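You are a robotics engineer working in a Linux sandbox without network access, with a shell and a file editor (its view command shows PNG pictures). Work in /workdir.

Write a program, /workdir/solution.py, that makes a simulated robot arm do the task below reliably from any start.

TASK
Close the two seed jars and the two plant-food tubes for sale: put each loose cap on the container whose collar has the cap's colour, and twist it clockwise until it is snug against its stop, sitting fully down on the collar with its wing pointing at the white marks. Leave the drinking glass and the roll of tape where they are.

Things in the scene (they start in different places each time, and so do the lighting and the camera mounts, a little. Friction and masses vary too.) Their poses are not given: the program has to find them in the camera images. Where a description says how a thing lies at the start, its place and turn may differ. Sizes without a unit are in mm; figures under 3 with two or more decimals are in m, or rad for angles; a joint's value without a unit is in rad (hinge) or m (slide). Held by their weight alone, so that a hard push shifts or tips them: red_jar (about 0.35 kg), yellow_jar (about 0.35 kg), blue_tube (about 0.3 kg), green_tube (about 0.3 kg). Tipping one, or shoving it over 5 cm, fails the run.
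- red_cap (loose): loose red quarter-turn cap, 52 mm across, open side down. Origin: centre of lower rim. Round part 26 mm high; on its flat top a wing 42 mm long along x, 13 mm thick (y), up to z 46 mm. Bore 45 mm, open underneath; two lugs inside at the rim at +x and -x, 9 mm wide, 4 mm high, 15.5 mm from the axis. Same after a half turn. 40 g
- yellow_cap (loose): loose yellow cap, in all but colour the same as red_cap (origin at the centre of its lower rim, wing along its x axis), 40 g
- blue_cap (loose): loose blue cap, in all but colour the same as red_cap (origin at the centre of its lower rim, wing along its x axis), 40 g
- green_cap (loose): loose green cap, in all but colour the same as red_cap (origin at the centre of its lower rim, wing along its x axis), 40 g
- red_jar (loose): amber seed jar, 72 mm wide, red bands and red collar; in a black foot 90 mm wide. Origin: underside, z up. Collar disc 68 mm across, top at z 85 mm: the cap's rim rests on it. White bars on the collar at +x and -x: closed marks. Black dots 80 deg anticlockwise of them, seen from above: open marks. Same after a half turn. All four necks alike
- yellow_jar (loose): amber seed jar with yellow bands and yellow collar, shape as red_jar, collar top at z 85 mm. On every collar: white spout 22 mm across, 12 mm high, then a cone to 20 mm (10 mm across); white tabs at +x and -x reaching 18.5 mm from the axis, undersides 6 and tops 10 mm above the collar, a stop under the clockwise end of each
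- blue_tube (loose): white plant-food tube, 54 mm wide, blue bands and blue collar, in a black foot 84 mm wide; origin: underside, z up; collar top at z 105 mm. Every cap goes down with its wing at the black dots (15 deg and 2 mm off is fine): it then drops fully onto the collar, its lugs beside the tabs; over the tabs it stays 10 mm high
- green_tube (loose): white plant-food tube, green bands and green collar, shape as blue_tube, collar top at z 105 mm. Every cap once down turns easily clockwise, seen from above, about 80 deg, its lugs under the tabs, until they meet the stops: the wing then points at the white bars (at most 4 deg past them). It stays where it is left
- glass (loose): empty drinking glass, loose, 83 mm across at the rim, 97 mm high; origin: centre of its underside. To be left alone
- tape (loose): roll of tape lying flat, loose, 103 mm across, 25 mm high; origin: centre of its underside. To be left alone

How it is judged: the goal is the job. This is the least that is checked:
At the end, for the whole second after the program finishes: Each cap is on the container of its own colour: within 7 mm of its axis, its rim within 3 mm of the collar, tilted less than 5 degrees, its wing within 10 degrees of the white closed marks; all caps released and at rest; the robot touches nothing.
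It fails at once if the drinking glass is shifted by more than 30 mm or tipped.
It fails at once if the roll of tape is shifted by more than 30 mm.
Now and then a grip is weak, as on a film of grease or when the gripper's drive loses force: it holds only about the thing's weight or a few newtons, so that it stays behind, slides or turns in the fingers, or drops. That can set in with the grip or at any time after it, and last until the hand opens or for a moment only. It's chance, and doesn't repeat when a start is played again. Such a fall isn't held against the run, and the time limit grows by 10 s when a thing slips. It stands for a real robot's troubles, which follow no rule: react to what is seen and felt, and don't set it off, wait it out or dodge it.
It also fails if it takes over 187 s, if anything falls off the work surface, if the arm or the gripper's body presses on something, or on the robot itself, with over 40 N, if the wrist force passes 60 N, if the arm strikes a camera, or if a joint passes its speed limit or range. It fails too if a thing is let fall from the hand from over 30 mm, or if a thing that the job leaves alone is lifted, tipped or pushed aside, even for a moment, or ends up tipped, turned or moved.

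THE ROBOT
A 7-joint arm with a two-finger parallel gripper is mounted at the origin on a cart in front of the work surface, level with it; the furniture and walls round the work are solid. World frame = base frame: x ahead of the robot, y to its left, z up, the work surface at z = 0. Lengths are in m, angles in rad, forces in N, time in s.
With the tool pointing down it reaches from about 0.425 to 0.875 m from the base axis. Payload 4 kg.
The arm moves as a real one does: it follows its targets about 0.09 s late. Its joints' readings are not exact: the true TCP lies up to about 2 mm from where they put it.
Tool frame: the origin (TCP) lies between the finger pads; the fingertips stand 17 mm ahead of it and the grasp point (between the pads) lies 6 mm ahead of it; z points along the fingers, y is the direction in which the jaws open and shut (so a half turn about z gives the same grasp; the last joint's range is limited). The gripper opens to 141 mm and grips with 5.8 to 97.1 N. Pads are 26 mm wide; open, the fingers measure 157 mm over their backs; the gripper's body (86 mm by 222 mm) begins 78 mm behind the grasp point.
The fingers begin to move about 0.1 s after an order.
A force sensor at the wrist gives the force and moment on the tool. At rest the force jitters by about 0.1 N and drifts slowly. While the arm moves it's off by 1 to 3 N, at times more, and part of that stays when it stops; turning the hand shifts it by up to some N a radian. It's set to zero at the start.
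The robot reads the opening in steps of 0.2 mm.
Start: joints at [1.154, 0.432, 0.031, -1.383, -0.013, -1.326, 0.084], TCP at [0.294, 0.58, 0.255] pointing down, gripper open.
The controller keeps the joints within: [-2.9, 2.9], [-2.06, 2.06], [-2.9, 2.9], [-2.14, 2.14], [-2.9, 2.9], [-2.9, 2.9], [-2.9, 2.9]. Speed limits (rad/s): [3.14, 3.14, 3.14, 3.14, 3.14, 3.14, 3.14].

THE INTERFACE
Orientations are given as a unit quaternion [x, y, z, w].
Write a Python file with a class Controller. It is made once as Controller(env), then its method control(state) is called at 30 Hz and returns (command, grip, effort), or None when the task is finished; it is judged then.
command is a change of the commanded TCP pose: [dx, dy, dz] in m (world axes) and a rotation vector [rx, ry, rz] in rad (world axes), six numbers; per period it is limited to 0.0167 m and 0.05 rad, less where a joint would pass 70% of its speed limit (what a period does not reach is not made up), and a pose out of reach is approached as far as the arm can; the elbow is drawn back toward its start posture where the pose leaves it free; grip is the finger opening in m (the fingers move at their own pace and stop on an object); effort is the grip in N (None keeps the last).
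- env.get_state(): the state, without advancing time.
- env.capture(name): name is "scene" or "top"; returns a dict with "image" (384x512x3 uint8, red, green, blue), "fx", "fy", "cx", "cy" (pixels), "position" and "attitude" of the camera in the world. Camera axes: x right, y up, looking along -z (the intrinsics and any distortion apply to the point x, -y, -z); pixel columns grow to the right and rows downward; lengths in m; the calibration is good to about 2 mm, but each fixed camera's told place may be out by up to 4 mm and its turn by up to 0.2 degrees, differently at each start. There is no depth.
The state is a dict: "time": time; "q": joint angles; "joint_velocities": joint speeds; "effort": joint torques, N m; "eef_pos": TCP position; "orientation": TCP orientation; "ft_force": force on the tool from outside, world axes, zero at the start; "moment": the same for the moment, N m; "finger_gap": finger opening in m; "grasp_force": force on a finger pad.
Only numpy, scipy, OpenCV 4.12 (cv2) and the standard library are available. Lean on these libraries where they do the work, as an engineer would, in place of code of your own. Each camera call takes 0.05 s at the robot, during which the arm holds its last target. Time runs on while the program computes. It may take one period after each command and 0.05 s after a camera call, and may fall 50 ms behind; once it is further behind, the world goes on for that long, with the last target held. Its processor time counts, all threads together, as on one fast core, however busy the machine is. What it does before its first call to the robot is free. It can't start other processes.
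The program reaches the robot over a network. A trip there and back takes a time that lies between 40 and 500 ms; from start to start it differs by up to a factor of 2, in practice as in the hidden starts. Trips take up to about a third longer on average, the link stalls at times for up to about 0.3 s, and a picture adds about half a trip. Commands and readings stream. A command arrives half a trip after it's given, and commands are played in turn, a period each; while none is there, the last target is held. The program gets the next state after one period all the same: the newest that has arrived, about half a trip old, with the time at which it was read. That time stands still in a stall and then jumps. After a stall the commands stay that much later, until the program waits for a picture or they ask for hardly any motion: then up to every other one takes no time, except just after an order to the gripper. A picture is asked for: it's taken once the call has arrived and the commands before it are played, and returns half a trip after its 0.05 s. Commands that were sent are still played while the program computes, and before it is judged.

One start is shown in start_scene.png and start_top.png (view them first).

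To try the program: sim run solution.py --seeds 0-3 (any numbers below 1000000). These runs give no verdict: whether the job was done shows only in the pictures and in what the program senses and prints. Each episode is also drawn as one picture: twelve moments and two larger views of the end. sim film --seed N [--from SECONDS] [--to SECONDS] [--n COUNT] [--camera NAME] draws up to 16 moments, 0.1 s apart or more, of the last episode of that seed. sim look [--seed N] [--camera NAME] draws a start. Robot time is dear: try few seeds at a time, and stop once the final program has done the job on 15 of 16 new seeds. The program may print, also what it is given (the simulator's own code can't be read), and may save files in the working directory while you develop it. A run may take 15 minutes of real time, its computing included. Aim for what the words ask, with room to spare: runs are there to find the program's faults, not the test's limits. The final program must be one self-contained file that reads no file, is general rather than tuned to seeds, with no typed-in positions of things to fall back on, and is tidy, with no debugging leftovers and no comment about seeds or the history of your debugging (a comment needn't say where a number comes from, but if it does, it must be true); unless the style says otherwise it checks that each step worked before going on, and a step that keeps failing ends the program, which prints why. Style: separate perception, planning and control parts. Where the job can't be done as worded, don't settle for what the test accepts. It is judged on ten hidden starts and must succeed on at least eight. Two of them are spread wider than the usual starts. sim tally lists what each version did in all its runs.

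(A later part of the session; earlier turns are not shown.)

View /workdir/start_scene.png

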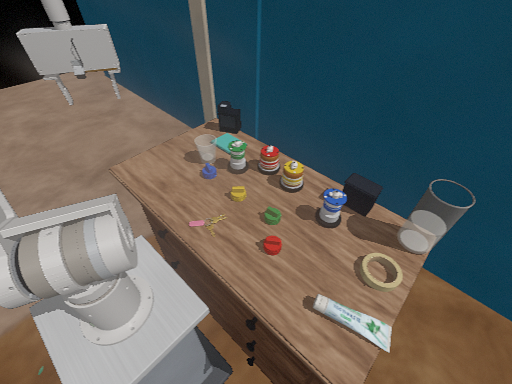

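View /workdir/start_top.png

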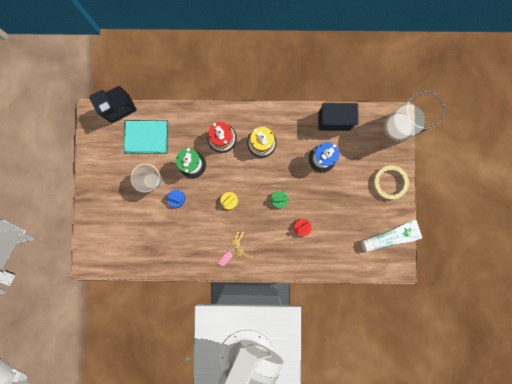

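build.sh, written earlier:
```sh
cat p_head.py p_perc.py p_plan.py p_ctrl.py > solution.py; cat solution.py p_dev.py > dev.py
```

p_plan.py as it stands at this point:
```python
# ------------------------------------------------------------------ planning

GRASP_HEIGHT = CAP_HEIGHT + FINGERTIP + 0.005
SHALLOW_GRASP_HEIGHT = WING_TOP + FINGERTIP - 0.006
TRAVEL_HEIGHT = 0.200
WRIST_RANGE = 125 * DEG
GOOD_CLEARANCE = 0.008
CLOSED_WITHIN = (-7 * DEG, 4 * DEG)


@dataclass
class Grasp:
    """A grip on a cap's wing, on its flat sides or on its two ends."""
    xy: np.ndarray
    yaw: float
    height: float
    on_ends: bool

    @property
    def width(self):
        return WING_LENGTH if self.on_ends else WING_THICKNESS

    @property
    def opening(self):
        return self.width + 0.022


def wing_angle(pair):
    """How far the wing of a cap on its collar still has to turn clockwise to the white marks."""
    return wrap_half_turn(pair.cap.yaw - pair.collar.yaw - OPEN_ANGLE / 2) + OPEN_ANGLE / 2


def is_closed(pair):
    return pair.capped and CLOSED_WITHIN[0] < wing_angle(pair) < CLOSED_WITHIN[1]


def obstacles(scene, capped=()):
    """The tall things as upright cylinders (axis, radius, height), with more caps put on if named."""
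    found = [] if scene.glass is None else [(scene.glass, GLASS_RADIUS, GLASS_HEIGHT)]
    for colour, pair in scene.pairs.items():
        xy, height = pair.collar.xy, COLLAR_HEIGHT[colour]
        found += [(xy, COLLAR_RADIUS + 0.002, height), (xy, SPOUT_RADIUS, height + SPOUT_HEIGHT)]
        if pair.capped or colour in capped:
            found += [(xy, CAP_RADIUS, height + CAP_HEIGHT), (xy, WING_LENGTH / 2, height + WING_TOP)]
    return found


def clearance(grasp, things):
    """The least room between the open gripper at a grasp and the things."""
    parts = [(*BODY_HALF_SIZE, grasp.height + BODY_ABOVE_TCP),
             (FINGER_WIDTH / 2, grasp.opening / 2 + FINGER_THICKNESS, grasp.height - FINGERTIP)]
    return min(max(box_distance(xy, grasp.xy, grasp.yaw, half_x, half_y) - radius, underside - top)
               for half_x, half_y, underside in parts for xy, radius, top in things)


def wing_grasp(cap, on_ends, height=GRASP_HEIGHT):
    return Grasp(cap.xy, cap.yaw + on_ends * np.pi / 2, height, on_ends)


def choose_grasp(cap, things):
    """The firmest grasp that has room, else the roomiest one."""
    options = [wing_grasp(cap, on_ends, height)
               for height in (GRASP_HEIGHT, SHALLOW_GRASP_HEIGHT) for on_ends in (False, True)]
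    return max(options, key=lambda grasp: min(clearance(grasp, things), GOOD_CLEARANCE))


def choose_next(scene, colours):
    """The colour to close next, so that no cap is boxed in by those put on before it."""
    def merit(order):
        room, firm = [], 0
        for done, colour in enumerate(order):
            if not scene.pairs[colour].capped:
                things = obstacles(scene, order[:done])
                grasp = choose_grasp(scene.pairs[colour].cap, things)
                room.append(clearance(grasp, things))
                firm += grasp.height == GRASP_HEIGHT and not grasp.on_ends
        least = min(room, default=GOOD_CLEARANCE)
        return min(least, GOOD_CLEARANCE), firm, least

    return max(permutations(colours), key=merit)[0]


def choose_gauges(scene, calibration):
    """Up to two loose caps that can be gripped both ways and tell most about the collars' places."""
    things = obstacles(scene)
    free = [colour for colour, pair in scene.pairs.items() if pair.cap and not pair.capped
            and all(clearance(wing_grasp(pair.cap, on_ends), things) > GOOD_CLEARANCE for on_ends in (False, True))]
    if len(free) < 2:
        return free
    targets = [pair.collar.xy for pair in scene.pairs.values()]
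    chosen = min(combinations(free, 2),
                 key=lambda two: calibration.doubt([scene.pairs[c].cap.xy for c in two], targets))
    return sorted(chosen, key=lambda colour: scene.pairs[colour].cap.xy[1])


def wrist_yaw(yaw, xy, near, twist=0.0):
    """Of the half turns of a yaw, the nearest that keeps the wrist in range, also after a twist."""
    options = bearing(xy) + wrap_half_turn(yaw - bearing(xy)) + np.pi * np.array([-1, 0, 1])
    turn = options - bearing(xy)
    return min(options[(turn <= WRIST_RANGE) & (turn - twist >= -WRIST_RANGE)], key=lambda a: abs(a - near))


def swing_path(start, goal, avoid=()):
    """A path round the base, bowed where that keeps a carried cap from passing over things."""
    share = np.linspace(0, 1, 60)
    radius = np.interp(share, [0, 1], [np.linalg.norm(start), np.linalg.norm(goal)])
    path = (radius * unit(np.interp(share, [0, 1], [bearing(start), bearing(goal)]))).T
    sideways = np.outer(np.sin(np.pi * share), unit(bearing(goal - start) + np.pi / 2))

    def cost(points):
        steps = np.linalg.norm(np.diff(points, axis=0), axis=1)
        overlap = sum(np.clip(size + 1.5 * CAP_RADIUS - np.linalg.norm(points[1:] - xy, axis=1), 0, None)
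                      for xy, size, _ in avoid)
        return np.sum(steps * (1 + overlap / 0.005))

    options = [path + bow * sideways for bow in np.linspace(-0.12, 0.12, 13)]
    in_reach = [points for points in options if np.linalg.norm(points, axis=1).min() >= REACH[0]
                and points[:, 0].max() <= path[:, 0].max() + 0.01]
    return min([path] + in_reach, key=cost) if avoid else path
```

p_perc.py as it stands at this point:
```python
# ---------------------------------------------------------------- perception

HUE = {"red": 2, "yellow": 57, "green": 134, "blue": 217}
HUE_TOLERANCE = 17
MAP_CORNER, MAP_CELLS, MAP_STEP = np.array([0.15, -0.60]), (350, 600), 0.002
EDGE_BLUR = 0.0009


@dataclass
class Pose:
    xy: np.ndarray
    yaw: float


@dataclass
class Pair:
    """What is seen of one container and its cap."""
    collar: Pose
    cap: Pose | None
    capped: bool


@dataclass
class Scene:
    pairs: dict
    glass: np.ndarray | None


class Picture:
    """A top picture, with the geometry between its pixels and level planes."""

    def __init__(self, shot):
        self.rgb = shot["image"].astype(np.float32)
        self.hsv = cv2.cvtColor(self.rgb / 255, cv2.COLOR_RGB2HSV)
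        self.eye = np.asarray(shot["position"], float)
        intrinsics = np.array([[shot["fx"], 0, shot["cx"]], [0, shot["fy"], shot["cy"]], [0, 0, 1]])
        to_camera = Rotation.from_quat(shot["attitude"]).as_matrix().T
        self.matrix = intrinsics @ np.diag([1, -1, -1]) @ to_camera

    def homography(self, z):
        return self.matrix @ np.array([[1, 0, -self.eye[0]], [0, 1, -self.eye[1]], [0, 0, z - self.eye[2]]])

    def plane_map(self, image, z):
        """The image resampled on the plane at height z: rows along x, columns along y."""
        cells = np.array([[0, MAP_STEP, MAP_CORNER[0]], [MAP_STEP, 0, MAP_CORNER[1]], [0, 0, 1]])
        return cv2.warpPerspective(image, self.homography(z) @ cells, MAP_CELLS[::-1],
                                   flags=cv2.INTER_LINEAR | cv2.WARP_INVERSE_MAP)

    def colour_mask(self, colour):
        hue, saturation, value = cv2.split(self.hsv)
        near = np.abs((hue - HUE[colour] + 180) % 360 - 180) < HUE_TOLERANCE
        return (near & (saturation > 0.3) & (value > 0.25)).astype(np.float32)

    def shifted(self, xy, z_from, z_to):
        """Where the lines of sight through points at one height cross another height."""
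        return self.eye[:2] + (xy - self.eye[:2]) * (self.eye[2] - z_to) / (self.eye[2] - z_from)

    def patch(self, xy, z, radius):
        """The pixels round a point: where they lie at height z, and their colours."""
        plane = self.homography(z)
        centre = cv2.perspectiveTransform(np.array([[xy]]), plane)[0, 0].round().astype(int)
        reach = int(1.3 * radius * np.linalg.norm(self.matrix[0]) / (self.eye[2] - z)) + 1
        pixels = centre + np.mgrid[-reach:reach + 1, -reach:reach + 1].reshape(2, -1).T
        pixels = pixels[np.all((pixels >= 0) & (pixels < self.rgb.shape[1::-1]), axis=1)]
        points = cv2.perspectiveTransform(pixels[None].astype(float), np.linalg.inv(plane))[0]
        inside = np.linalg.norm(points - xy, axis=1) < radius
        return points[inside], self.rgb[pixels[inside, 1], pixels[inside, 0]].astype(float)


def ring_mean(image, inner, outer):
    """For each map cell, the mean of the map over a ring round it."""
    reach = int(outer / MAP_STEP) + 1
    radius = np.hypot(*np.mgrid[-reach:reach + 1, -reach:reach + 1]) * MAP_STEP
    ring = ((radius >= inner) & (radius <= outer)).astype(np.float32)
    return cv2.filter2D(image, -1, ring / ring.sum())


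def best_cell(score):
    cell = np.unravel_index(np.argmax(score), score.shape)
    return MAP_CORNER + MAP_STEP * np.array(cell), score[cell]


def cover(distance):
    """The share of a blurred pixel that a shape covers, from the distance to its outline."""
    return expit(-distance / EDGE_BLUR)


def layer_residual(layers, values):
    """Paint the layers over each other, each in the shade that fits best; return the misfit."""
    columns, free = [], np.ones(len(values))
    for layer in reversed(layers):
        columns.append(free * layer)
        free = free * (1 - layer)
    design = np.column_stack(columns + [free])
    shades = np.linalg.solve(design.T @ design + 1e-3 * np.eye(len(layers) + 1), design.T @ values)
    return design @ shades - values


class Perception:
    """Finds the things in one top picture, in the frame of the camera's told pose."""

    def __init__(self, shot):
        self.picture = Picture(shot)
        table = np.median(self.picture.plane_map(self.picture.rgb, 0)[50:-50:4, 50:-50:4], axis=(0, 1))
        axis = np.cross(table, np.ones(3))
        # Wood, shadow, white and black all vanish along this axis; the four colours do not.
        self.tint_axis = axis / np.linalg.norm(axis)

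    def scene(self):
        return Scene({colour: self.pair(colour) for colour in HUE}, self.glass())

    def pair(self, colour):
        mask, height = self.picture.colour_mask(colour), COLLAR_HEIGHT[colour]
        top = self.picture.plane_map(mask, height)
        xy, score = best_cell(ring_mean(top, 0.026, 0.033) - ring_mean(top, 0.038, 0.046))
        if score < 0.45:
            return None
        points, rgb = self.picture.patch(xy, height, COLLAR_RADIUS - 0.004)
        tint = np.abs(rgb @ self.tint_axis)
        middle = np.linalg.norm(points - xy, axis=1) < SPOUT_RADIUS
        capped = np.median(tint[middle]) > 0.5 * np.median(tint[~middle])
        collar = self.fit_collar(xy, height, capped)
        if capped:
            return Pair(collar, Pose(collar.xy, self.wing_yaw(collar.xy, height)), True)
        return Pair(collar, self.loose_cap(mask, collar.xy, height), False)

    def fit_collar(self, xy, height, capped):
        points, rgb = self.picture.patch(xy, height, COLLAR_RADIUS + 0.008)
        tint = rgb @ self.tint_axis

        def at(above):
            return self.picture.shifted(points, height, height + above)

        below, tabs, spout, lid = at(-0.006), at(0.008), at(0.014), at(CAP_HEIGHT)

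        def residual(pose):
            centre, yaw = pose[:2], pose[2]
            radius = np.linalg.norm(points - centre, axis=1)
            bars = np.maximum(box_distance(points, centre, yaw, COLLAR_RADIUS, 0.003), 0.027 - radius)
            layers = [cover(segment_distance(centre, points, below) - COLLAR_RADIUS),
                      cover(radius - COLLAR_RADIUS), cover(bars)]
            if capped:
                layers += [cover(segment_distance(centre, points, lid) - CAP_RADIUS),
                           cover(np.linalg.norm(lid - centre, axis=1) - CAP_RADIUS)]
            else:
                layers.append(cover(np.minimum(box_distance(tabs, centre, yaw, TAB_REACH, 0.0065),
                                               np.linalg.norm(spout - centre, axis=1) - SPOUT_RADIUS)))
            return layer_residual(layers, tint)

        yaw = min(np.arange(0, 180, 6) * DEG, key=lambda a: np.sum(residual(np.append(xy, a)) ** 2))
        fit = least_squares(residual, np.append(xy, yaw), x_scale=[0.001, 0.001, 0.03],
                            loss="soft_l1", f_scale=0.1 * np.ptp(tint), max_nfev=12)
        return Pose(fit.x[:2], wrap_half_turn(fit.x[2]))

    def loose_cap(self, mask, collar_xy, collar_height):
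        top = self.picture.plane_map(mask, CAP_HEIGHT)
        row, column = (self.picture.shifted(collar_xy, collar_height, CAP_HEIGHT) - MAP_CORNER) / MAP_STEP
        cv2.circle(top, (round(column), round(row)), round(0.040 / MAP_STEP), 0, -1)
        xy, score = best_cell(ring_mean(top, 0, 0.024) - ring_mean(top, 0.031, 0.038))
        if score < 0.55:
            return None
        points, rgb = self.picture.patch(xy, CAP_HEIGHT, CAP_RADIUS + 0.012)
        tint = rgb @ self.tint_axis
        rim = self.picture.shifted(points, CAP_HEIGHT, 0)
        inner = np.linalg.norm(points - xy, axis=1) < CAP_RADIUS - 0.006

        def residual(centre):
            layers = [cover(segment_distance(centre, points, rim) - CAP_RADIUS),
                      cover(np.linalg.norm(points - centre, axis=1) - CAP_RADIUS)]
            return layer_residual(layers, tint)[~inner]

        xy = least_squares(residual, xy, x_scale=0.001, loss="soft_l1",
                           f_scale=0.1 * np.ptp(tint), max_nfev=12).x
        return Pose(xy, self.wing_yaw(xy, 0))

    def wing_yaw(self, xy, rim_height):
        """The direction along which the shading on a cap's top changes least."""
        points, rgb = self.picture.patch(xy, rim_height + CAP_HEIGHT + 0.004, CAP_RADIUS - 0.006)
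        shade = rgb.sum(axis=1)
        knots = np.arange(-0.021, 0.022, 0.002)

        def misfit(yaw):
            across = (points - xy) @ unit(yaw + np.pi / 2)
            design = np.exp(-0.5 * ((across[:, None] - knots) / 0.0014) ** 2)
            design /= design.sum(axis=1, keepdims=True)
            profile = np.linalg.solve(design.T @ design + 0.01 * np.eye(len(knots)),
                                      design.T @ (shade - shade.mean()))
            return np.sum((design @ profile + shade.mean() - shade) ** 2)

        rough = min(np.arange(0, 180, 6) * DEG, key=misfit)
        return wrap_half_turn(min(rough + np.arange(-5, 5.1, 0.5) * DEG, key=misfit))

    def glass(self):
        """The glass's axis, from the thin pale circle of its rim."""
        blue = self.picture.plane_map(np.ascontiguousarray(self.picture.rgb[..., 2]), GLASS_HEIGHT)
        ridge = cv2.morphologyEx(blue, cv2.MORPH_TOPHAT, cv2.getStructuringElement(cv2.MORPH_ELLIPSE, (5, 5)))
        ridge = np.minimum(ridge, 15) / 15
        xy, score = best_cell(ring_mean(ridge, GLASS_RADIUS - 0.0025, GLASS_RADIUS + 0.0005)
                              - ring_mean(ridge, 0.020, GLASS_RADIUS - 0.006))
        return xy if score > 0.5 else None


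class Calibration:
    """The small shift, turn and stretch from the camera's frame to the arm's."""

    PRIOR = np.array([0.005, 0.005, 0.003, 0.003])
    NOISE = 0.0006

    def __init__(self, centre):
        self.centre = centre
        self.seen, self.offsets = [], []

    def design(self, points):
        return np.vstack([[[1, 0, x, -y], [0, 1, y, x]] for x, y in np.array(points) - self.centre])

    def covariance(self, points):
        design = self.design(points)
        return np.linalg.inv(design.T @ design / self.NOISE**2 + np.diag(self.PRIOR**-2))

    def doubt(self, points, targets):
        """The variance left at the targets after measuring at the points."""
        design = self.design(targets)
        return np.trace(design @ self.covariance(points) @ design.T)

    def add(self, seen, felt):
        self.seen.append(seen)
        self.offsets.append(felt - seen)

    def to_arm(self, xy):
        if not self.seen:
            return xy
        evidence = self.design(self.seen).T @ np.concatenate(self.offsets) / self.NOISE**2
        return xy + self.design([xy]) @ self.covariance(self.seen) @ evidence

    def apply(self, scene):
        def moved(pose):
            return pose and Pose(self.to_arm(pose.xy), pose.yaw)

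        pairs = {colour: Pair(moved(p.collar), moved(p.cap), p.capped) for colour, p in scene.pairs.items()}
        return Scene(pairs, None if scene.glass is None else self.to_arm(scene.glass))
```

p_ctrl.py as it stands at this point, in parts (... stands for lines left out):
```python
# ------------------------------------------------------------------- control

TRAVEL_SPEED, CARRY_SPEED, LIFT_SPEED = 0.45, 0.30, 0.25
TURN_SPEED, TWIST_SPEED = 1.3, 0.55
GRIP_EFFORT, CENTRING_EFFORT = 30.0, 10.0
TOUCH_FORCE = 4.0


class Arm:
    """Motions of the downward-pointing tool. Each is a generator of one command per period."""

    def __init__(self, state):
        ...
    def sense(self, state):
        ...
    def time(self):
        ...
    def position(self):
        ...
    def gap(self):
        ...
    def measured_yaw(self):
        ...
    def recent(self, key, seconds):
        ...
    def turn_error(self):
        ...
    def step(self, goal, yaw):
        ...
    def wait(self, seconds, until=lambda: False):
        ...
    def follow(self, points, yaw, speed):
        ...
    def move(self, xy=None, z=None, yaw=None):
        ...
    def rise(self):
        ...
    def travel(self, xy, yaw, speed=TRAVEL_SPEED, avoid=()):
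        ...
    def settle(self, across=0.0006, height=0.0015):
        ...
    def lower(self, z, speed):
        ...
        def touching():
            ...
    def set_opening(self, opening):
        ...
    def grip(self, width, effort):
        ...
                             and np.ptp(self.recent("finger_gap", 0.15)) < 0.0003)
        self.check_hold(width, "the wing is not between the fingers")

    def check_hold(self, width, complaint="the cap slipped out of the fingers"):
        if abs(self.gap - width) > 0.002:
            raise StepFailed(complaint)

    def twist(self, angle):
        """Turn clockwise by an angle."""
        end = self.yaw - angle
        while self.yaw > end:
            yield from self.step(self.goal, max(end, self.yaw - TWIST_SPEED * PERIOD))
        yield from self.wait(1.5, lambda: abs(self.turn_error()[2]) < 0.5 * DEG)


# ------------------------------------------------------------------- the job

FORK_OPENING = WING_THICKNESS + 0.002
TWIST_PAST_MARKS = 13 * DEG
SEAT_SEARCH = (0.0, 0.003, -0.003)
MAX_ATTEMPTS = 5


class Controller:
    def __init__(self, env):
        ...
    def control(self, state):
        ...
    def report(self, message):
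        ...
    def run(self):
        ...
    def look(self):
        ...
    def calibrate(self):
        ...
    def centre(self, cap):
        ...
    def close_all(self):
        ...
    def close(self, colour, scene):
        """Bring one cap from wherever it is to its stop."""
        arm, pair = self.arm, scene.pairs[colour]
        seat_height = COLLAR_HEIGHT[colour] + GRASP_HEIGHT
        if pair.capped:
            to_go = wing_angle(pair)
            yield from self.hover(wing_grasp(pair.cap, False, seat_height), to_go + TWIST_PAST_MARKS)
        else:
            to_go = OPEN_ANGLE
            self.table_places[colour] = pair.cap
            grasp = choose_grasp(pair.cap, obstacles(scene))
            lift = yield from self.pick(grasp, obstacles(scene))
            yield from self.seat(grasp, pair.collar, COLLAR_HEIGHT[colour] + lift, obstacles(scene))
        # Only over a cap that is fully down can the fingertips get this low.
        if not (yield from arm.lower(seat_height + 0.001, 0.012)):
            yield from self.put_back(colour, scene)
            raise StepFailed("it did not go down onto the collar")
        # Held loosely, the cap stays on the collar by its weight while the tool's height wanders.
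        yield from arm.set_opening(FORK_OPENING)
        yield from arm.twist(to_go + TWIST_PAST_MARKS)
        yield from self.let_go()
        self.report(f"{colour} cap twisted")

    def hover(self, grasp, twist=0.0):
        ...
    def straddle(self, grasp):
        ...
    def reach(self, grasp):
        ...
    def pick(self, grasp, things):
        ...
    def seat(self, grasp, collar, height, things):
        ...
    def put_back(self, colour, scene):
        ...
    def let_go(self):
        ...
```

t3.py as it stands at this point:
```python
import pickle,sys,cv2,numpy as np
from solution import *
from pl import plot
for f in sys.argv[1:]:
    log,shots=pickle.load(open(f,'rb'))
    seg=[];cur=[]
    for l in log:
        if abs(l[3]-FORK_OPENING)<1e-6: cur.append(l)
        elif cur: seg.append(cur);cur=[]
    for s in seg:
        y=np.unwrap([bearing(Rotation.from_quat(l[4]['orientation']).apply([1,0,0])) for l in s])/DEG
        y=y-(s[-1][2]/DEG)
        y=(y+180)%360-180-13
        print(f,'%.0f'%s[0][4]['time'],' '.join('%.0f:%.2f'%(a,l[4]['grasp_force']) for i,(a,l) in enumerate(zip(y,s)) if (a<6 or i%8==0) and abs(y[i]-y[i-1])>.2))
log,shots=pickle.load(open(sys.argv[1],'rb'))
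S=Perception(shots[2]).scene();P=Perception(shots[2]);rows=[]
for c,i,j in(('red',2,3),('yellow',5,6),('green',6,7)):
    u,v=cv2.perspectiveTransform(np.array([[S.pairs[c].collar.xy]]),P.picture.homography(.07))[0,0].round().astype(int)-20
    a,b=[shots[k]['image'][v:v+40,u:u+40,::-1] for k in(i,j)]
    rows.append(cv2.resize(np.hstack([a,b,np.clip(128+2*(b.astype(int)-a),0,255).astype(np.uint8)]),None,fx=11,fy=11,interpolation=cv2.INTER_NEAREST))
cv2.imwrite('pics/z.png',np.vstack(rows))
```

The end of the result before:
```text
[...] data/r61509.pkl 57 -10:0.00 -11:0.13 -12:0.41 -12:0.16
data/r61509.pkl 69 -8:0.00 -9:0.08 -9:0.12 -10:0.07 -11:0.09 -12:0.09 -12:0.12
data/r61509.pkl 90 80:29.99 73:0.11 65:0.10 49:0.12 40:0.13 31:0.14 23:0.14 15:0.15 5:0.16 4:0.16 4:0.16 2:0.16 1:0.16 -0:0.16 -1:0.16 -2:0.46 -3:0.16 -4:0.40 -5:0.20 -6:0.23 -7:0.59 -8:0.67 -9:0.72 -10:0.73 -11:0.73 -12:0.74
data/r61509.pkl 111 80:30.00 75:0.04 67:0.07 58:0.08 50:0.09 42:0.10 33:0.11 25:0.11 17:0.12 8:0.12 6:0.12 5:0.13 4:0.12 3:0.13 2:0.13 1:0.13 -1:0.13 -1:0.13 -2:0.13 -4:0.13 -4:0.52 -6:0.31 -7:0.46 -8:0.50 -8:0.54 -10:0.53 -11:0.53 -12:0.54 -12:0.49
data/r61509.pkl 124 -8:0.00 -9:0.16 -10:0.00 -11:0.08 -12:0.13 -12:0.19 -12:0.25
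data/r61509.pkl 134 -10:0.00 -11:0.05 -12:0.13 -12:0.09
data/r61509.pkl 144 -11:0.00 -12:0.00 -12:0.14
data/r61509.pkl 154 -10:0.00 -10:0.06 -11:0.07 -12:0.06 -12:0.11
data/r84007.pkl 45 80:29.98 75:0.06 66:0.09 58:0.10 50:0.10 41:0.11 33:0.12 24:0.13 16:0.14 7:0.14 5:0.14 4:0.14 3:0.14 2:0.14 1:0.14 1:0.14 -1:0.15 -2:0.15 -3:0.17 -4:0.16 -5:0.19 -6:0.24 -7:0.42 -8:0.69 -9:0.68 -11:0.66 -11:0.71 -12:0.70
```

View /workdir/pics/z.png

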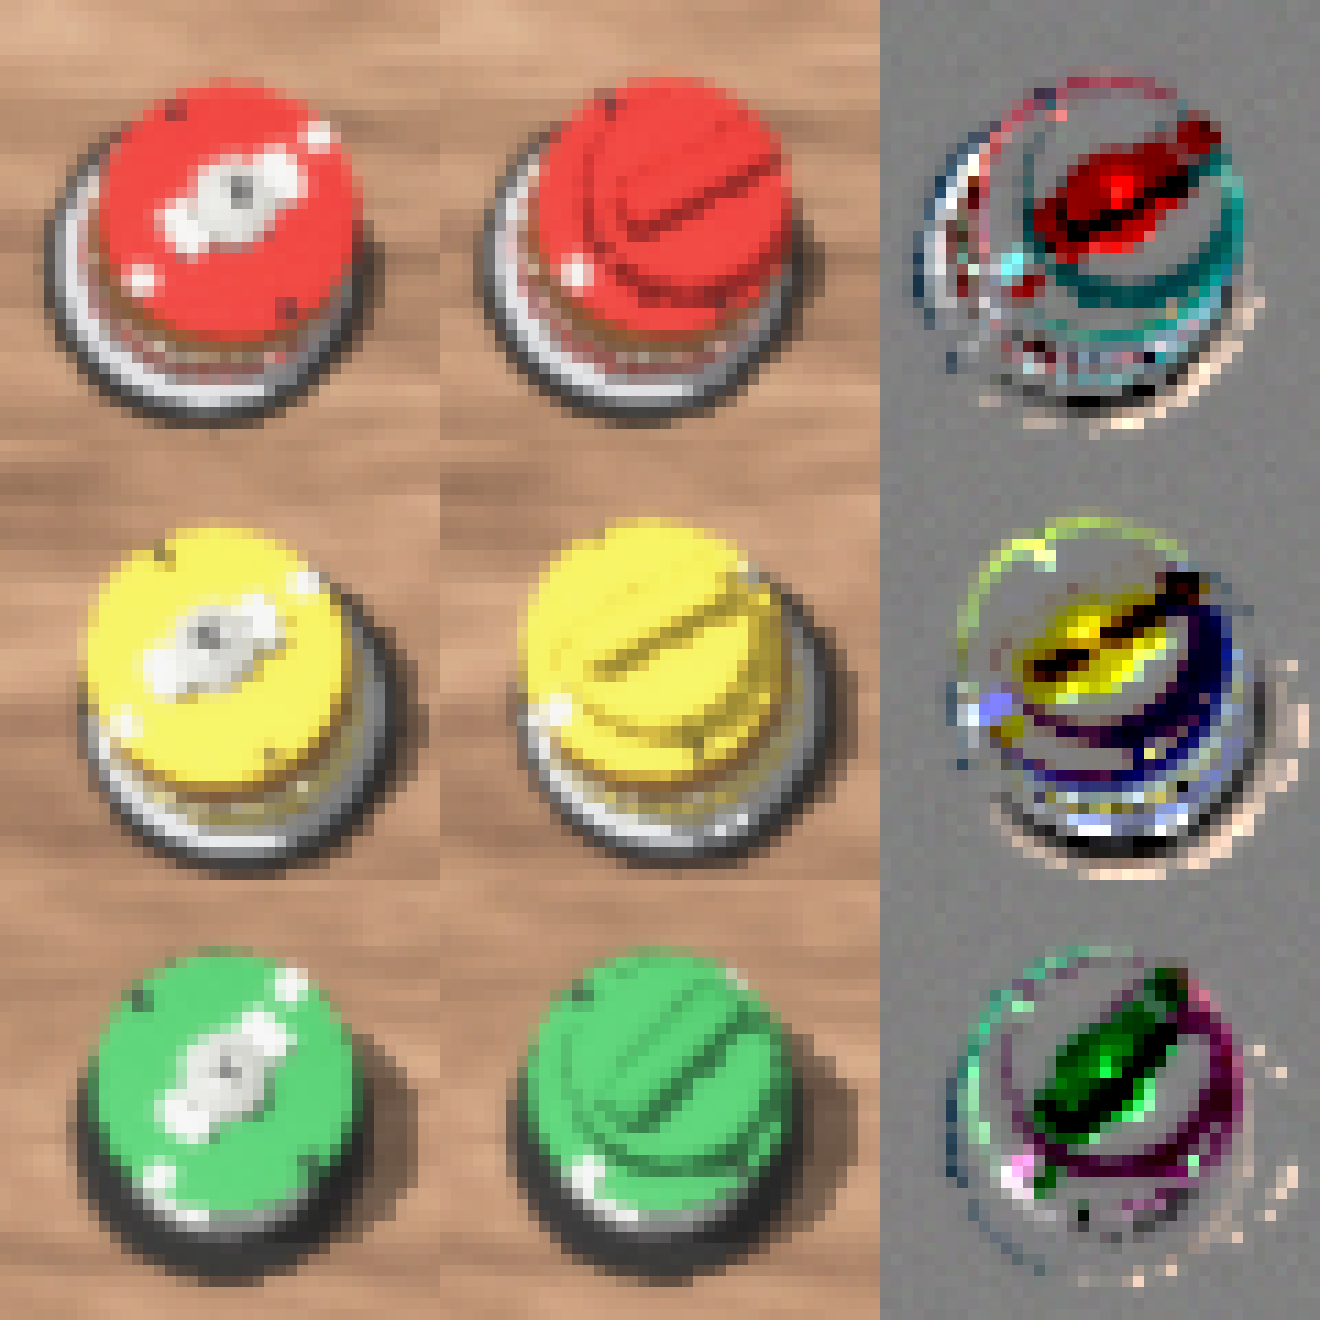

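```bash
cd /workdir; python3 - <<'E'
def sub(f,*prs):
    s=open(f).read()
    for a,b in zip(prs[::2],prs[1::2]):
        assert s.count(a)==1,(a,s.count(a)); s=s.replace(a,b)
    open(f,'w').write(s)
sub('p_plan.py','WRIST_RANGE = 125','WRIST_RANGE = 142','(-7 * DEG, 4 * DEG)','(-7.5 * DEG, 5 * DEG)')
sub('p_perc.py','''            layers = [cover(segment_distance(centre, points, below) - COLLAR_RADIUS),
                      cover(radius - COLLAR_RADIUS), cover(bars)]''','''            dots = np.minimum(*(np.linalg.norm(points - centre - reach * unit(yaw + OPEN_ANGLE), axis=1)
                                for reach in (0.030, -0.030))) - 0.002
            layers = [cover(segment_distance(centre, points, below) - COLLAR_RADIUS),
                      cover(radius - COLLAR_RADIUS), cover(bars), cover(dots)]''')
s=open('p_ctrl.py').read()
a=s.index('    def twist(self, angle)'); b=s.index('# ------------------------------------------------------------------- the job')
s=s[:a]+'''    def twist(self, yaw, speed, until=lambda: False):
        """Turn steadily to a yaw; return whether the condition stopped the turn."""
        for step_yaw in np.linspace(self.yaw, yaw, int(abs(yaw - self.yaw) / speed / PERIOD) + 2)[1:]:
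            if until():
                return True
            yield from self.step(self.goal, step_yaw)
        return until()

    def twist_to_stop(self, earliest, latest):
        """Creep clockwise between two yaws until the load on the pads rises; return whether it did."""
        yield from self.twist(earliest, TWIST_SPEED)
        free_load = np.median(self.recent("grasp_force", 0.3))

        def at_stop():
            return self.recent("grasp_force", 0.07).min() > min(free_load, STOP_LOAD) + STOP_LOAD

        felt = yield from self.twist(latest, CREEP_SPEED, at_stop)
        return felt or (yield from self.wait(0.6, at_stop))


'''+s[b:]
open('p_ctrl.py','w').write(s)
sub('p_ctrl.py','TURN_SPEED, TWIST_SPEED = 1.3, 0.55','TURN_SPEED, TWIST_SPEED, CREEP_SPEED = 1.3, 0.6, 0.08',
'TOUCH_FORCE = 4.0','TOUCH_FORCE, STOP_LOAD = 4.0, 0.2',
'TWIST_PAST_MARKS = 13 * DEG','TWIST_PAST_MARKS = 11 * DEG\nRUN_UP = 20 * DEG',
'''        yield from arm.twist(to_go + TWIST_PAST_MARKS)
        yield from self.let_go()
        self.report(f"{colour} cap twisted")
''','''        marks = arm.yaw - to_go
        if to_go < RUN_UP:
            yield from arm.twist(marks + RUN_UP, TWIST_SPEED)
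        if not (yield from arm.twist_to_stop(marks, marks - TWIST_PAST_MARKS)):
            raise StepFailed("its stop was not felt")
        self.report(f"{colour} cap is at its stop ({(marks-arm.yaw)/DEG:.1f})")
        yield from self.let_go()
''')
E
sed -i 's/-13$//; s/-180-13/-180/' t3.py; sed -i 's/^for f in sys.argv\[1:\]/for f in sys.argv[1:]/; /^log,shots=pickle/,$d' t3.py; rm data/r*.pkl; sh build.sh; sim run dev.py --seeds 0-3
```

```text
seed 0: ran (120.7 s, 1.61 s of it while the program computed)
  peaks (forces smoothed over 0.04 s; joint_speed as a share of its limit): {'wrist_N': 8.0, 'joint_speed': 0.6}
  printed:
       look 0.5 r:698.3,-105.5,-52 y:701.7,135.1,-52 g:606.9,11.1,-34 b:611.9,-263.4,23
       look 30.4 r:698.3,-105.5,-52 y:701.7,135.1,-52 g:606.9,11.1,-34 b:611.8,-263.4,23
      30.4 s  camera offset at the green cap: [-0.8 -0.3] mm
      30.4 s  camera offset at the red cap: [-1.7  1.2] mm
       look 31.0 r:698.3,-105.5,-52 y:701.7,135.1,-52 g:606.9,11.1,-34 b:611.8,-263.4,23
      47.7 s  red cap is at its stop (7.0)
       look 52.4 r:698.3,-105.4,-52[W-3.8] y:701.7,135.0,-52 g:606.9,11.1,-34 b:611.8,-263.4,23
      71.8 s  yellow cap is at its stop (9.2)
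       look 75.8 r:698.3,-105.4,-52[W-3.3] y:702.5,135.6,-53[W-3.2] g:606.9,11.1,-34 b:611.8,-263.3,23
      94.0 s  green cap is at its stop (8.1)
       look 98.1 r:698.3,-105.4,-52[W-3.7] y:702.5,135.6,-53[W-3.2] g:607.2,11.1,-36[W-3.2] b:611.8,-263.4,23
     114.1 s  blue cap is at its stop (7.5)
       look 119.2 r:698.3,-105.4,-52[W-3.3] y:702.5,135.6,-53[W-3.2] g:607.2,11.0,-36[W-3.2] b:611.8,-263.5,22[W-1.5]
     119.2 s  done: all four containers are closed
    /workdir/data/r61509.pkl
seed 1: ran (120.57 s, 1.45 s of it while the program computed)
  peaks (forces smoothed over 0.04 s; joint_speed as a share of its limit): {'wrist_N': 5.36, 'joint_speed': 0.5}
  printed:
       look 0.5 r:644.3,-124.6,46 y:632.5,-6.5,3 g:487.4,238.4,-6 b:500.9,92.2,-10
       look 31.9 r:644.3,-124.6,46 y:632.5,-6.5,3 g:487.4,238.4,-6 b:500.9,92.2,-10
      31.9 s  camera offset at the yellow cap: [ 4.2 -4.9] mm
      31.9 s  camera offset at the green cap: [ 3.6 -3.9] mm
       look 32.5 r:644.3,-124.6,46 y:632.5,-6.5,3 g:487.4,238.3,-6 b:500.9,92.2,-10
      49.7 s  green cap is at its stop (7.2)
       look 52.7 r:644.3,-124.6,46 y:632.5,-6.5,3 g:487.4,238.2,-6[W-3.7] b:500.9,92.2,-10
      72.0 s  yellow cap is at its stop (9.8)
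       look 76.2 r:644.3,-124.6,46 y:632.7,-6.4,4[W-2.7] g:487.4,238.2,-6[W-3.7] b:500.9,92.2,-10
      96.6 s  red cap is at its stop (8.1)
       look 101.2 r:644.3,-124.6,44[W-1.4] y:632.7,-6.4,4[W-2.7] g:487.4,238.2,-6[W-3.7] b:500.9,92.2,-10
     115.7 s  blue cap is at its stop (7.2)
       look 119.0 r:644.3,-124.6,44[W-1.4] y:632.7,-6.4,4[W-2.7] g:487.4,238.2,-6[W-3.7] b:500.8,92.3,-10[W-1.6]
     119.0 s  done: all four containers are closed
    /workdir/data/r84007.pkl
seed 2: ran (109.41 s, 1.64 s of it while the program computed)
  peaks (forces smoothed over 0.04 s; joint_speed as a share of its limit): {'wrist_N': 6.53, 'joint_speed': 0.5}
  printed:
       look 0.6 r:642.2,-102.6,-44 y:632.6,156.3,-37 g:483.6,-292.4,13 b:484.9,-24.3,-47
       look 19.9 r:642.3,-102.6,-44 y:632.6,156.3,-37 g:483.6,-292.4,13 b:484.9,-24.3,-47
      19.9 s  camera offset at the blue cap: [-1.9 -0.7] mm
       look 20.5 r:642.2,-102.6,-44 y:632.6,156.3,-37 g:483.6,-292.4,13 b:484.9,-24.3,-47
      39.0 s  red cap is at its stop (6.6)
       look 43.5 r:642.2,-102.1,-43[W-3.3] y:632.6,156.3,-37 g:483.6,-292.4,13 b:484.9,-24.4,-47
      59.9 s  yellow cap is at its stop (6.0)
       look 63.3 r:642.1,-102.1,-43[W-3.2] y:632.4,157.1,-36[W-1.5] g:483.6,-292.4,13 b:484.9,-24.3,-47
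      82.4 s  blue cap is at its stop (6.7)
       look 86.1 r:642.1,-102.1,-43[W-3.2] y:632.4,157.1,-36[W-1.6] g:483.6,-292.4,13 b:485.0,-23.7,-47[W-1.0]
     103.1 s  green cap is at its stop (7.0)
       look 107.9 r:642.1,-102.1,-43[W-3.2] y:632.4,157.1,-36[W-1.1] g:483.6,-292.1,12[W-1.4] b:485.0,-23.7,-48[W-1.0]
     107.9 s  done: all four containers are closed
    /workdir/data/r29194.pkl
seed 3: ran (118.58 s, 1.54 s of it while the program computed)
  peaks (forces smoothed over 0.04 s; joint_speed as a share of its limit): {'wrist_N': 8.93, 'joint_speed': 0.51}
  printed:
       look 0.6 r:508.2,-191.3,8 y:528.1,71.9,2 g:619.6,-158.4,46 b:658.5,98.9,-36
       look 31.3 r:508.2,-191.3,8 y:528.1,71.9,2 g:619.6,-158.4,46 b:658.5,98.9,-36
      31.3 s  camera offset at the red cap: [1.3 3.4] mm
      31.3 s  camera offset at the blue cap: [1. 4.] mm
       look 32.0 r:508.2,-191.3,8 y:528.1,71.9,2 g:619.6,-158.4,46 b:658.5,98.9,-36
      47.2 s  green cap is at its stop (7.6)
       look 51.8 r:508.2,-191.3,8 y:528.1,71.9,2 g:619.8,-158.5,46[W-1.2] b:658.5,98.9,-36
      67.2 s  blue cap is at its stop (8.9)
       look 70.8 r:508.2,-191.3,8 y:528.1,71.9,2 g:619.8,-158.5,46[W-0.8] b:658.8,99.3,-36[W-4.3]
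      91.8 s  yellow cap is at its stop (9.6)
       look 95.7 r:508.2,-191.3,8 y:528.0,71.7,-1[W-1.8] g:619.8,-158.5,46[W-0.7] b:658.9,99.3,-36[W-4.1]
     112.3 s  red cap is at its stop (8.1)
       look 117.1 r:508.2,-191.4,7[W-1.0] y:528.0,71.7,-1[W-1.8] g:619.8,-158.5,46[W-1.3] b:658.9,99.3,-36[W-4.2]
     117.1 s  done: all four containers are closed
    /workdir/data/r84024.pkl
seed 0 drawn, picture: /workdir/pics/film_15_0.png
seed 1 drawn, picture: /workdir/pics/film_15_1.png
seed 2 drawn, picture: /workdir/pics/film_15_2.png
seed 3 drawn, picture: /workdir/pics/film_15_3.png
4 run
```

View /workdir/pics/film_15_1.png

```bash
cd /workdir; python3 t3.py data/r*.pkl | cut -c1-400; mkdir -p old; mv data/r*.pkl old; sim run dev.py --seeds 4-11 | grep -v "^       look" 
```

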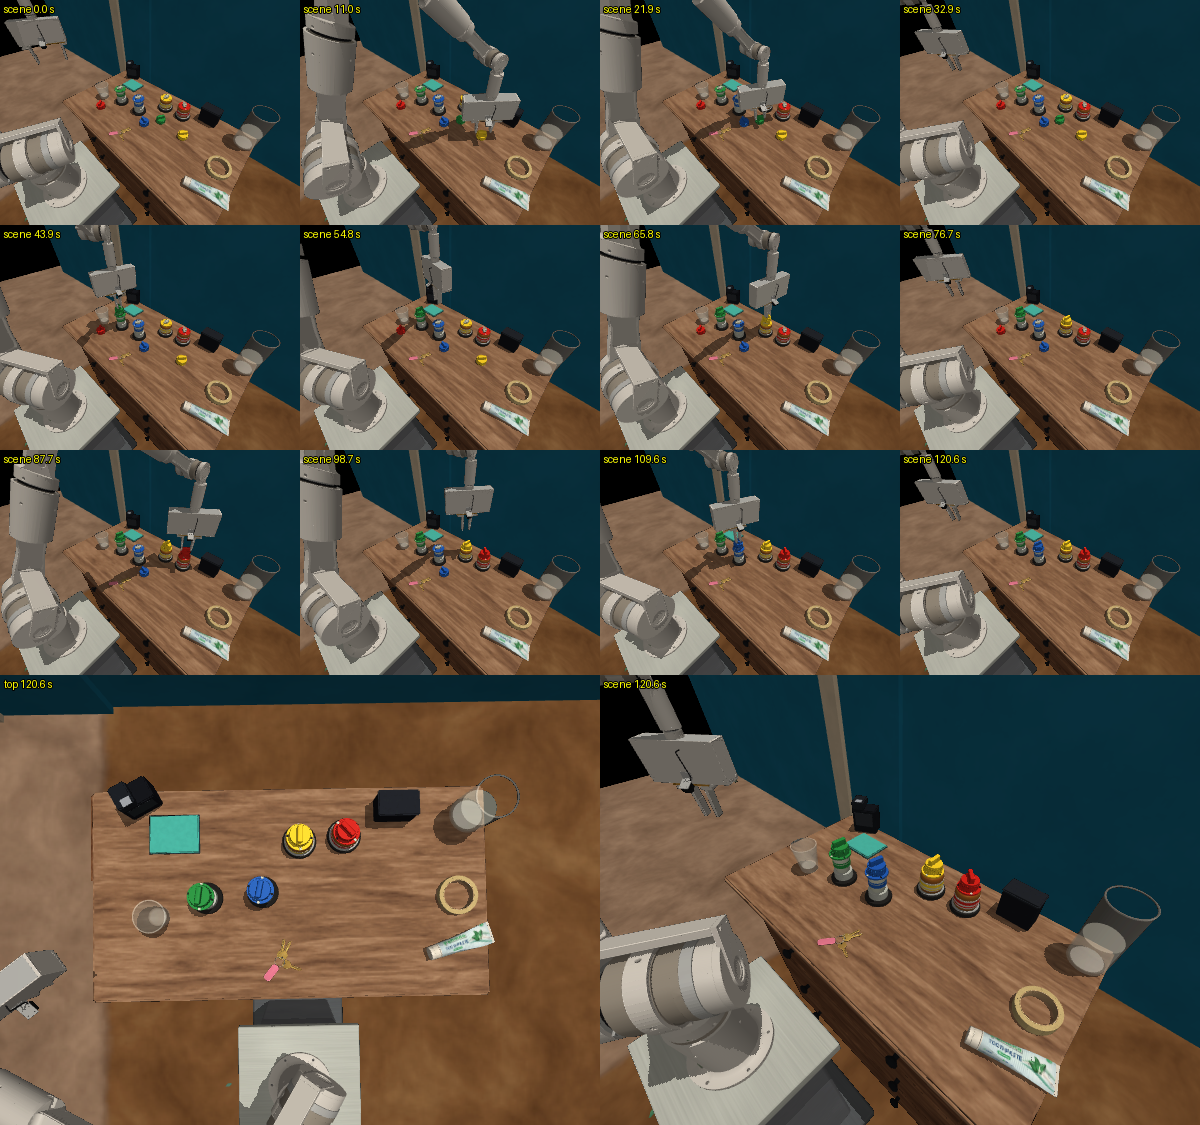

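```text
data/r29194.pkl 34 87:0.00 82:0.04 73:0.06 64:0.07 55:0.08 46:0.10 36:0.11 27:0.12 18:0.14 9:0.15 6:0.09 5:0.10 5:0.10
data/r29194.pkl 56 86:30.00 80:0.11 71:0.08 61:0.10 52:0.11 43:0.12 34:0.13 25:0.14 16:0.15 7:0.16 6:0.12 6:0.12 5:0.07 4:0.06
data/r29194.pkl 78 87:30.00 80:0.05 71:0.06 61:0.07 53:0.07 43:0.08 34:0.08 25:0.09 16:0.09 7:0.10 6:0.05 6:0.06
data/r29194.pkl 99 87:29.98 80:0.13 71:0.13 61:0.14 52:0.14 43:0.15 34:0.15 25:0.16 16:0.16 7:0.15 3:0.24
data/r61509.pkl 43 87:30.00 86:0.00 77:0.07 68:0.08 59:0.08 49:0.10 40:0.11 31:0.12 22:0.12 13:0.13 7:0.05
data/r61509.pkl 67 89:30.00 85:0.06 75:0.09 66:0.11 57:0.12 48:0.13 39:0.13 30:0.14 21:0.15 11:0.15 7:0.08 6:0.12 5:0.17 5:0.17 3:0.30
data/r61509.pkl 89 88:30.00 81:0.08 72:0.08 63:0.09 53:0.10 44:0.11 35:0.11 17:0.12 8:0.13 5:0.05
data/r61509.pkl 110 87:30.00 82:0.04 73:0.11 64:0.11 55:0.12 46:0.12 36:0.12 27:0.12 18:0.11 9:0.11
data/r84007.pkl 45 87:29.95 80:0.11 71:0.10 62:0.11 53:0.11 44:0.12 35:0.13 25:0.14 16:0.14 8:0.16 6:0.19
data/r84007.pkl 67 90:30.00 85:0.08 76:0.12 67:0.13 58:0.14 49:0.15 40:0.17 31:0.17 21:0.18 12:0.19
data/r84007.pkl 92 88:0.00 81:0.09 70:0.12 63:0.13 54:0.14 45:0.15 36:0.16 26:0.17 17:0.19 9:0.21 3:0.06
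data/r84007.pkl 111 87:30.00 84:0.00 75:0.26 66:0.28 57:0.29 48:0.28 39:0.29 29:0.29 20:0.29 11:0.29 6:0.07 4:0.06
data/r84024.pkl 43 88:29.99 83:0.03 74:0.21 65:0.21 56:0.21 47:0.22 38:0.24 29:0.26 19:0.25 10:0.28 6:0.11 5:0.03
data/r84024.pkl 62 89:21.05 85:0.00 76:0.09 67:0.10 58:0.12 48:0.13 39:0.15 30:0.17 21:0.18 12:0.19 8:0.15 3:0.22
data/r84024.pkl 86 90:0.00 86:0.05 77:0.10 68:0.11 59:0.12 50:0.13 40:0.14 31:0.15 22:0.16 13:0.17 5:0.18 4:0.19
data/r84024.pkl 108 88:29.96 83:0.10 74:0.29 65:0.28 55:0.30 46:0.31 37:0.33 28:0.33 19:0.34 10:0.34 5:0.05
seed 4: stopped at 197.01 s: out of time (197.01 s, 2.86 s of it while the program computed)
  peaks (forces smoothed over 0.04 s; joint_speed as a share of its limit): {'wrist_N': 20.45, 'joint_speed': 0.51}
  printed:
      30.7 s  camera offset at the green cap: [ 6.6 -2.9] mm
      30.7 s  camera offset at the yellow cap: [4.6 0.9] mm
      47.3 s  red cap is at its stop (7.9)
      58.6 s  red cap: the wing is not between the fingers
      72.4 s  red cap is at its stop (2.4)
      94.8 s  yellow cap is at its stop (6.9)
     114.4 s  green cap is at its stop (7.8)
     133.1 s  blue cap is at its stop (7.5)
     144.8 s  blue cap is at its stop (0.0)
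     154.5 s  green cap: the wing is not between the fingers
     167.4 s  green cap is at its stop (3.7)
     179.4 s  blue cap is at its stop (0.9)
     190.6 s  blue cap is at its stop (0.0)
seed 5: ran (131.17 s, 1.74 s of it while the program computed)
  peaks (forces smoothed over 0.04 s; joint_speed as a share of its limit): {'wrist_N': 6.3, 'joint_speed': 0.56}
  printed:
      28.6 s  camera offset at the red cap: [0.8 2.1] mm
      28.6 s  camera offset at the yellow cap: [0.9 2.6] mm
      42.9 s  red cap is at its stop (7.2)
      64.1 s  green cap is at its stop (6.4)
      88.2 s  blue cap is at its stop (7.3)
     109.8 s  yellow cap: its stop was not felt
     124.9 s  yellow cap is at its stop (9.9)
     129.6 s  done: all four containers are closed
    /workdir/data/r39715.pkl
seed 6: ran (150.82 s, 2.76 s of it while the program computed)
  peaks (forces smoothed over 0.04 s; joint_speed as a share of its limit): {'wrist_N': 13.14, 'joint_speed': 0.46}
  printed:
      30.3 s  camera offset at the green cap: [0.6 1.7] mm
      30.3 s  camera offset at the blue cap: [-0.   2.8] mm
      46.0 s  red cap is at its stop (7.6)
      56.1 s  red cap: the wing is not between the fingers
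      65.9 s  red cap: the wing is not between the fingers
      75.9 s  red cap: the wing is not between the fingers
      85.7 s  red cap: the wing is not between the fingers
     105.3 s  yellow cap is at its stop (8.4)
     124.9 s  green cap is at its stop (7.3)
     145.0 s  blue cap is at its stop (8.1)
     149.3 s  giving up: red cap: the wing is not between the fingers
    /workdir/data/r26359.pkl
seed 7: ran (104.37 s, 1.43 s of it while the program computed)
  peaks (forces smoothed over 0.04 s; joint_speed as a share of its limit): {'wrist_N': 3.4, 'joint_speed': 0.49}
  printed:
      19.8 s  camera offset at the red cap: [0.3 0.5] mm
      37.4 s  red cap is at its stop (7.6)
      57.5 s  yellow cap is at its stop (4.7)
      79.6 s  green cap is at its stop (6.6)
      98.5 s  blue cap is at its stop (7.9)
     102.9 s  done: all four containers are closed
    /workdir/data/r2235.pkl
seed 8: ran (115.7 s, 1.6 s of it while the program computed)
  peaks (forces smoothed over 0.04 s; joint_speed as a share of its limit): {'wrist_N': 6.53, 'joint_speed': 0.51}
  printed:
      26.2 s  green cap not centred: the wing is not between the fingers
      29.8 s  camera offset at the blue cap: [1.9 1.4] mm
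      49.9 s  red cap is at its stop (7.3)
      71.0 s  yellow cap is at its stop (1.1)
      90.0 s  green cap is at its stop (10.2)
     110.2 s  blue cap is at its stop (6.9)
     114.3 s  done: all four containers are closed
    /workdir/data/r28873.pkl
seed 9: ran (113.41 s, 1.4 s of it while the program computed)
  peaks (forces smoothed over 0.04 s; joint_speed as a share of its limit): {'wrist_N': 3.43, 'joint_speed': 0.6}
  printed:
      30.6 s  camera offset at the yellow cap: [-3.7 -1.6] mm
      30.6 s  camera offset at the red cap: [-5.3  0.6] mm
      47.1 s  green cap is at its stop (7.3)
      66.5 s  blue cap is at its stop (7.2)
      88.6 s  yellow cap is at its stop (7.5)
     107.4 s  red cap is at its stop (7.0)
     111.9 s  done: all four containers are closed
    /workdir/data/r3066.pkl
seed 10: ran (132.86 s, 2.13 s of it while the program computed)
  peaks (forces smoothed over 0.04 s; joint_speed as a share of its limit): {'wrist_N': 2.77, 'joint_speed': 0.55}
  printed:
      33.3 s  camera offset at the red cap: [ 1.2 -3.3] mm
      33.3 s  camera offset at the yellow cap: [ 0.6 -0.2] mm
      41.2 s  green cap: the cap slipped out of the fingers
      60.6 s  green cap is at its stop (7.6)
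      82.9 s  blue cap is at its stop (11.0)
     103.6 s  red cap is at its stop (8.1)
     126.4 s  yellow cap is at its stop (6.6)
     131.1 s  done: all four containers are closed
    /workdir/data/r64316.pkl
seed 11: stopped at 197.01 s: out of time (197.01 s, 2.34 s of it while the program computed)
  peaks (forces smoothed over 0.04 s; joint_speed as a share of its limit): {'wrist_N': 7.08, 'joint_speed': 0.42}
  printed:
      31.9 s  camera offset at the red cap: [ 6.6 -0.4] mm
      31.9 s  camera offset at the green cap: [5.8 3.7] mm
      50.1 s  yellow cap is at its stop (7.2)
      70.4 s  green cap is at its stop (10.5)
      90.6 s  blue cap is at its stop (7.9)
     104.0 s  red cap: the cap slipped out of the fingers
     125.3 s  red cap is at its stop (6.3)
     141.7 s  blue cap: its stop was not felt
     160.2 s  blue cap: its stop was not felt
     178.1 s  blue cap: its stop was not felt
     195.7 s  blue cap: its stop was not felt
seed 4 drawn, picture: /workdir/pics/film_23_4.png
seed 5 drawn, picture: /workdir/pics/film_23_5.png
seed 6 drawn, picture: /workdir/pics/film_23_6.png
seed 7 drawn, picture: /workdir/pics/film_23_7.png
seed 8 drawn, picture: /workdir/pics/film_23_8.png
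seed 9 drawn, picture: /workdir/pics/film_23_9.png
seed 10 drawn, picture: /workdir/pics/film_23_10.png
seed 11 drawn, picture: /workdir/pics/film_23_11.png
8 run
```

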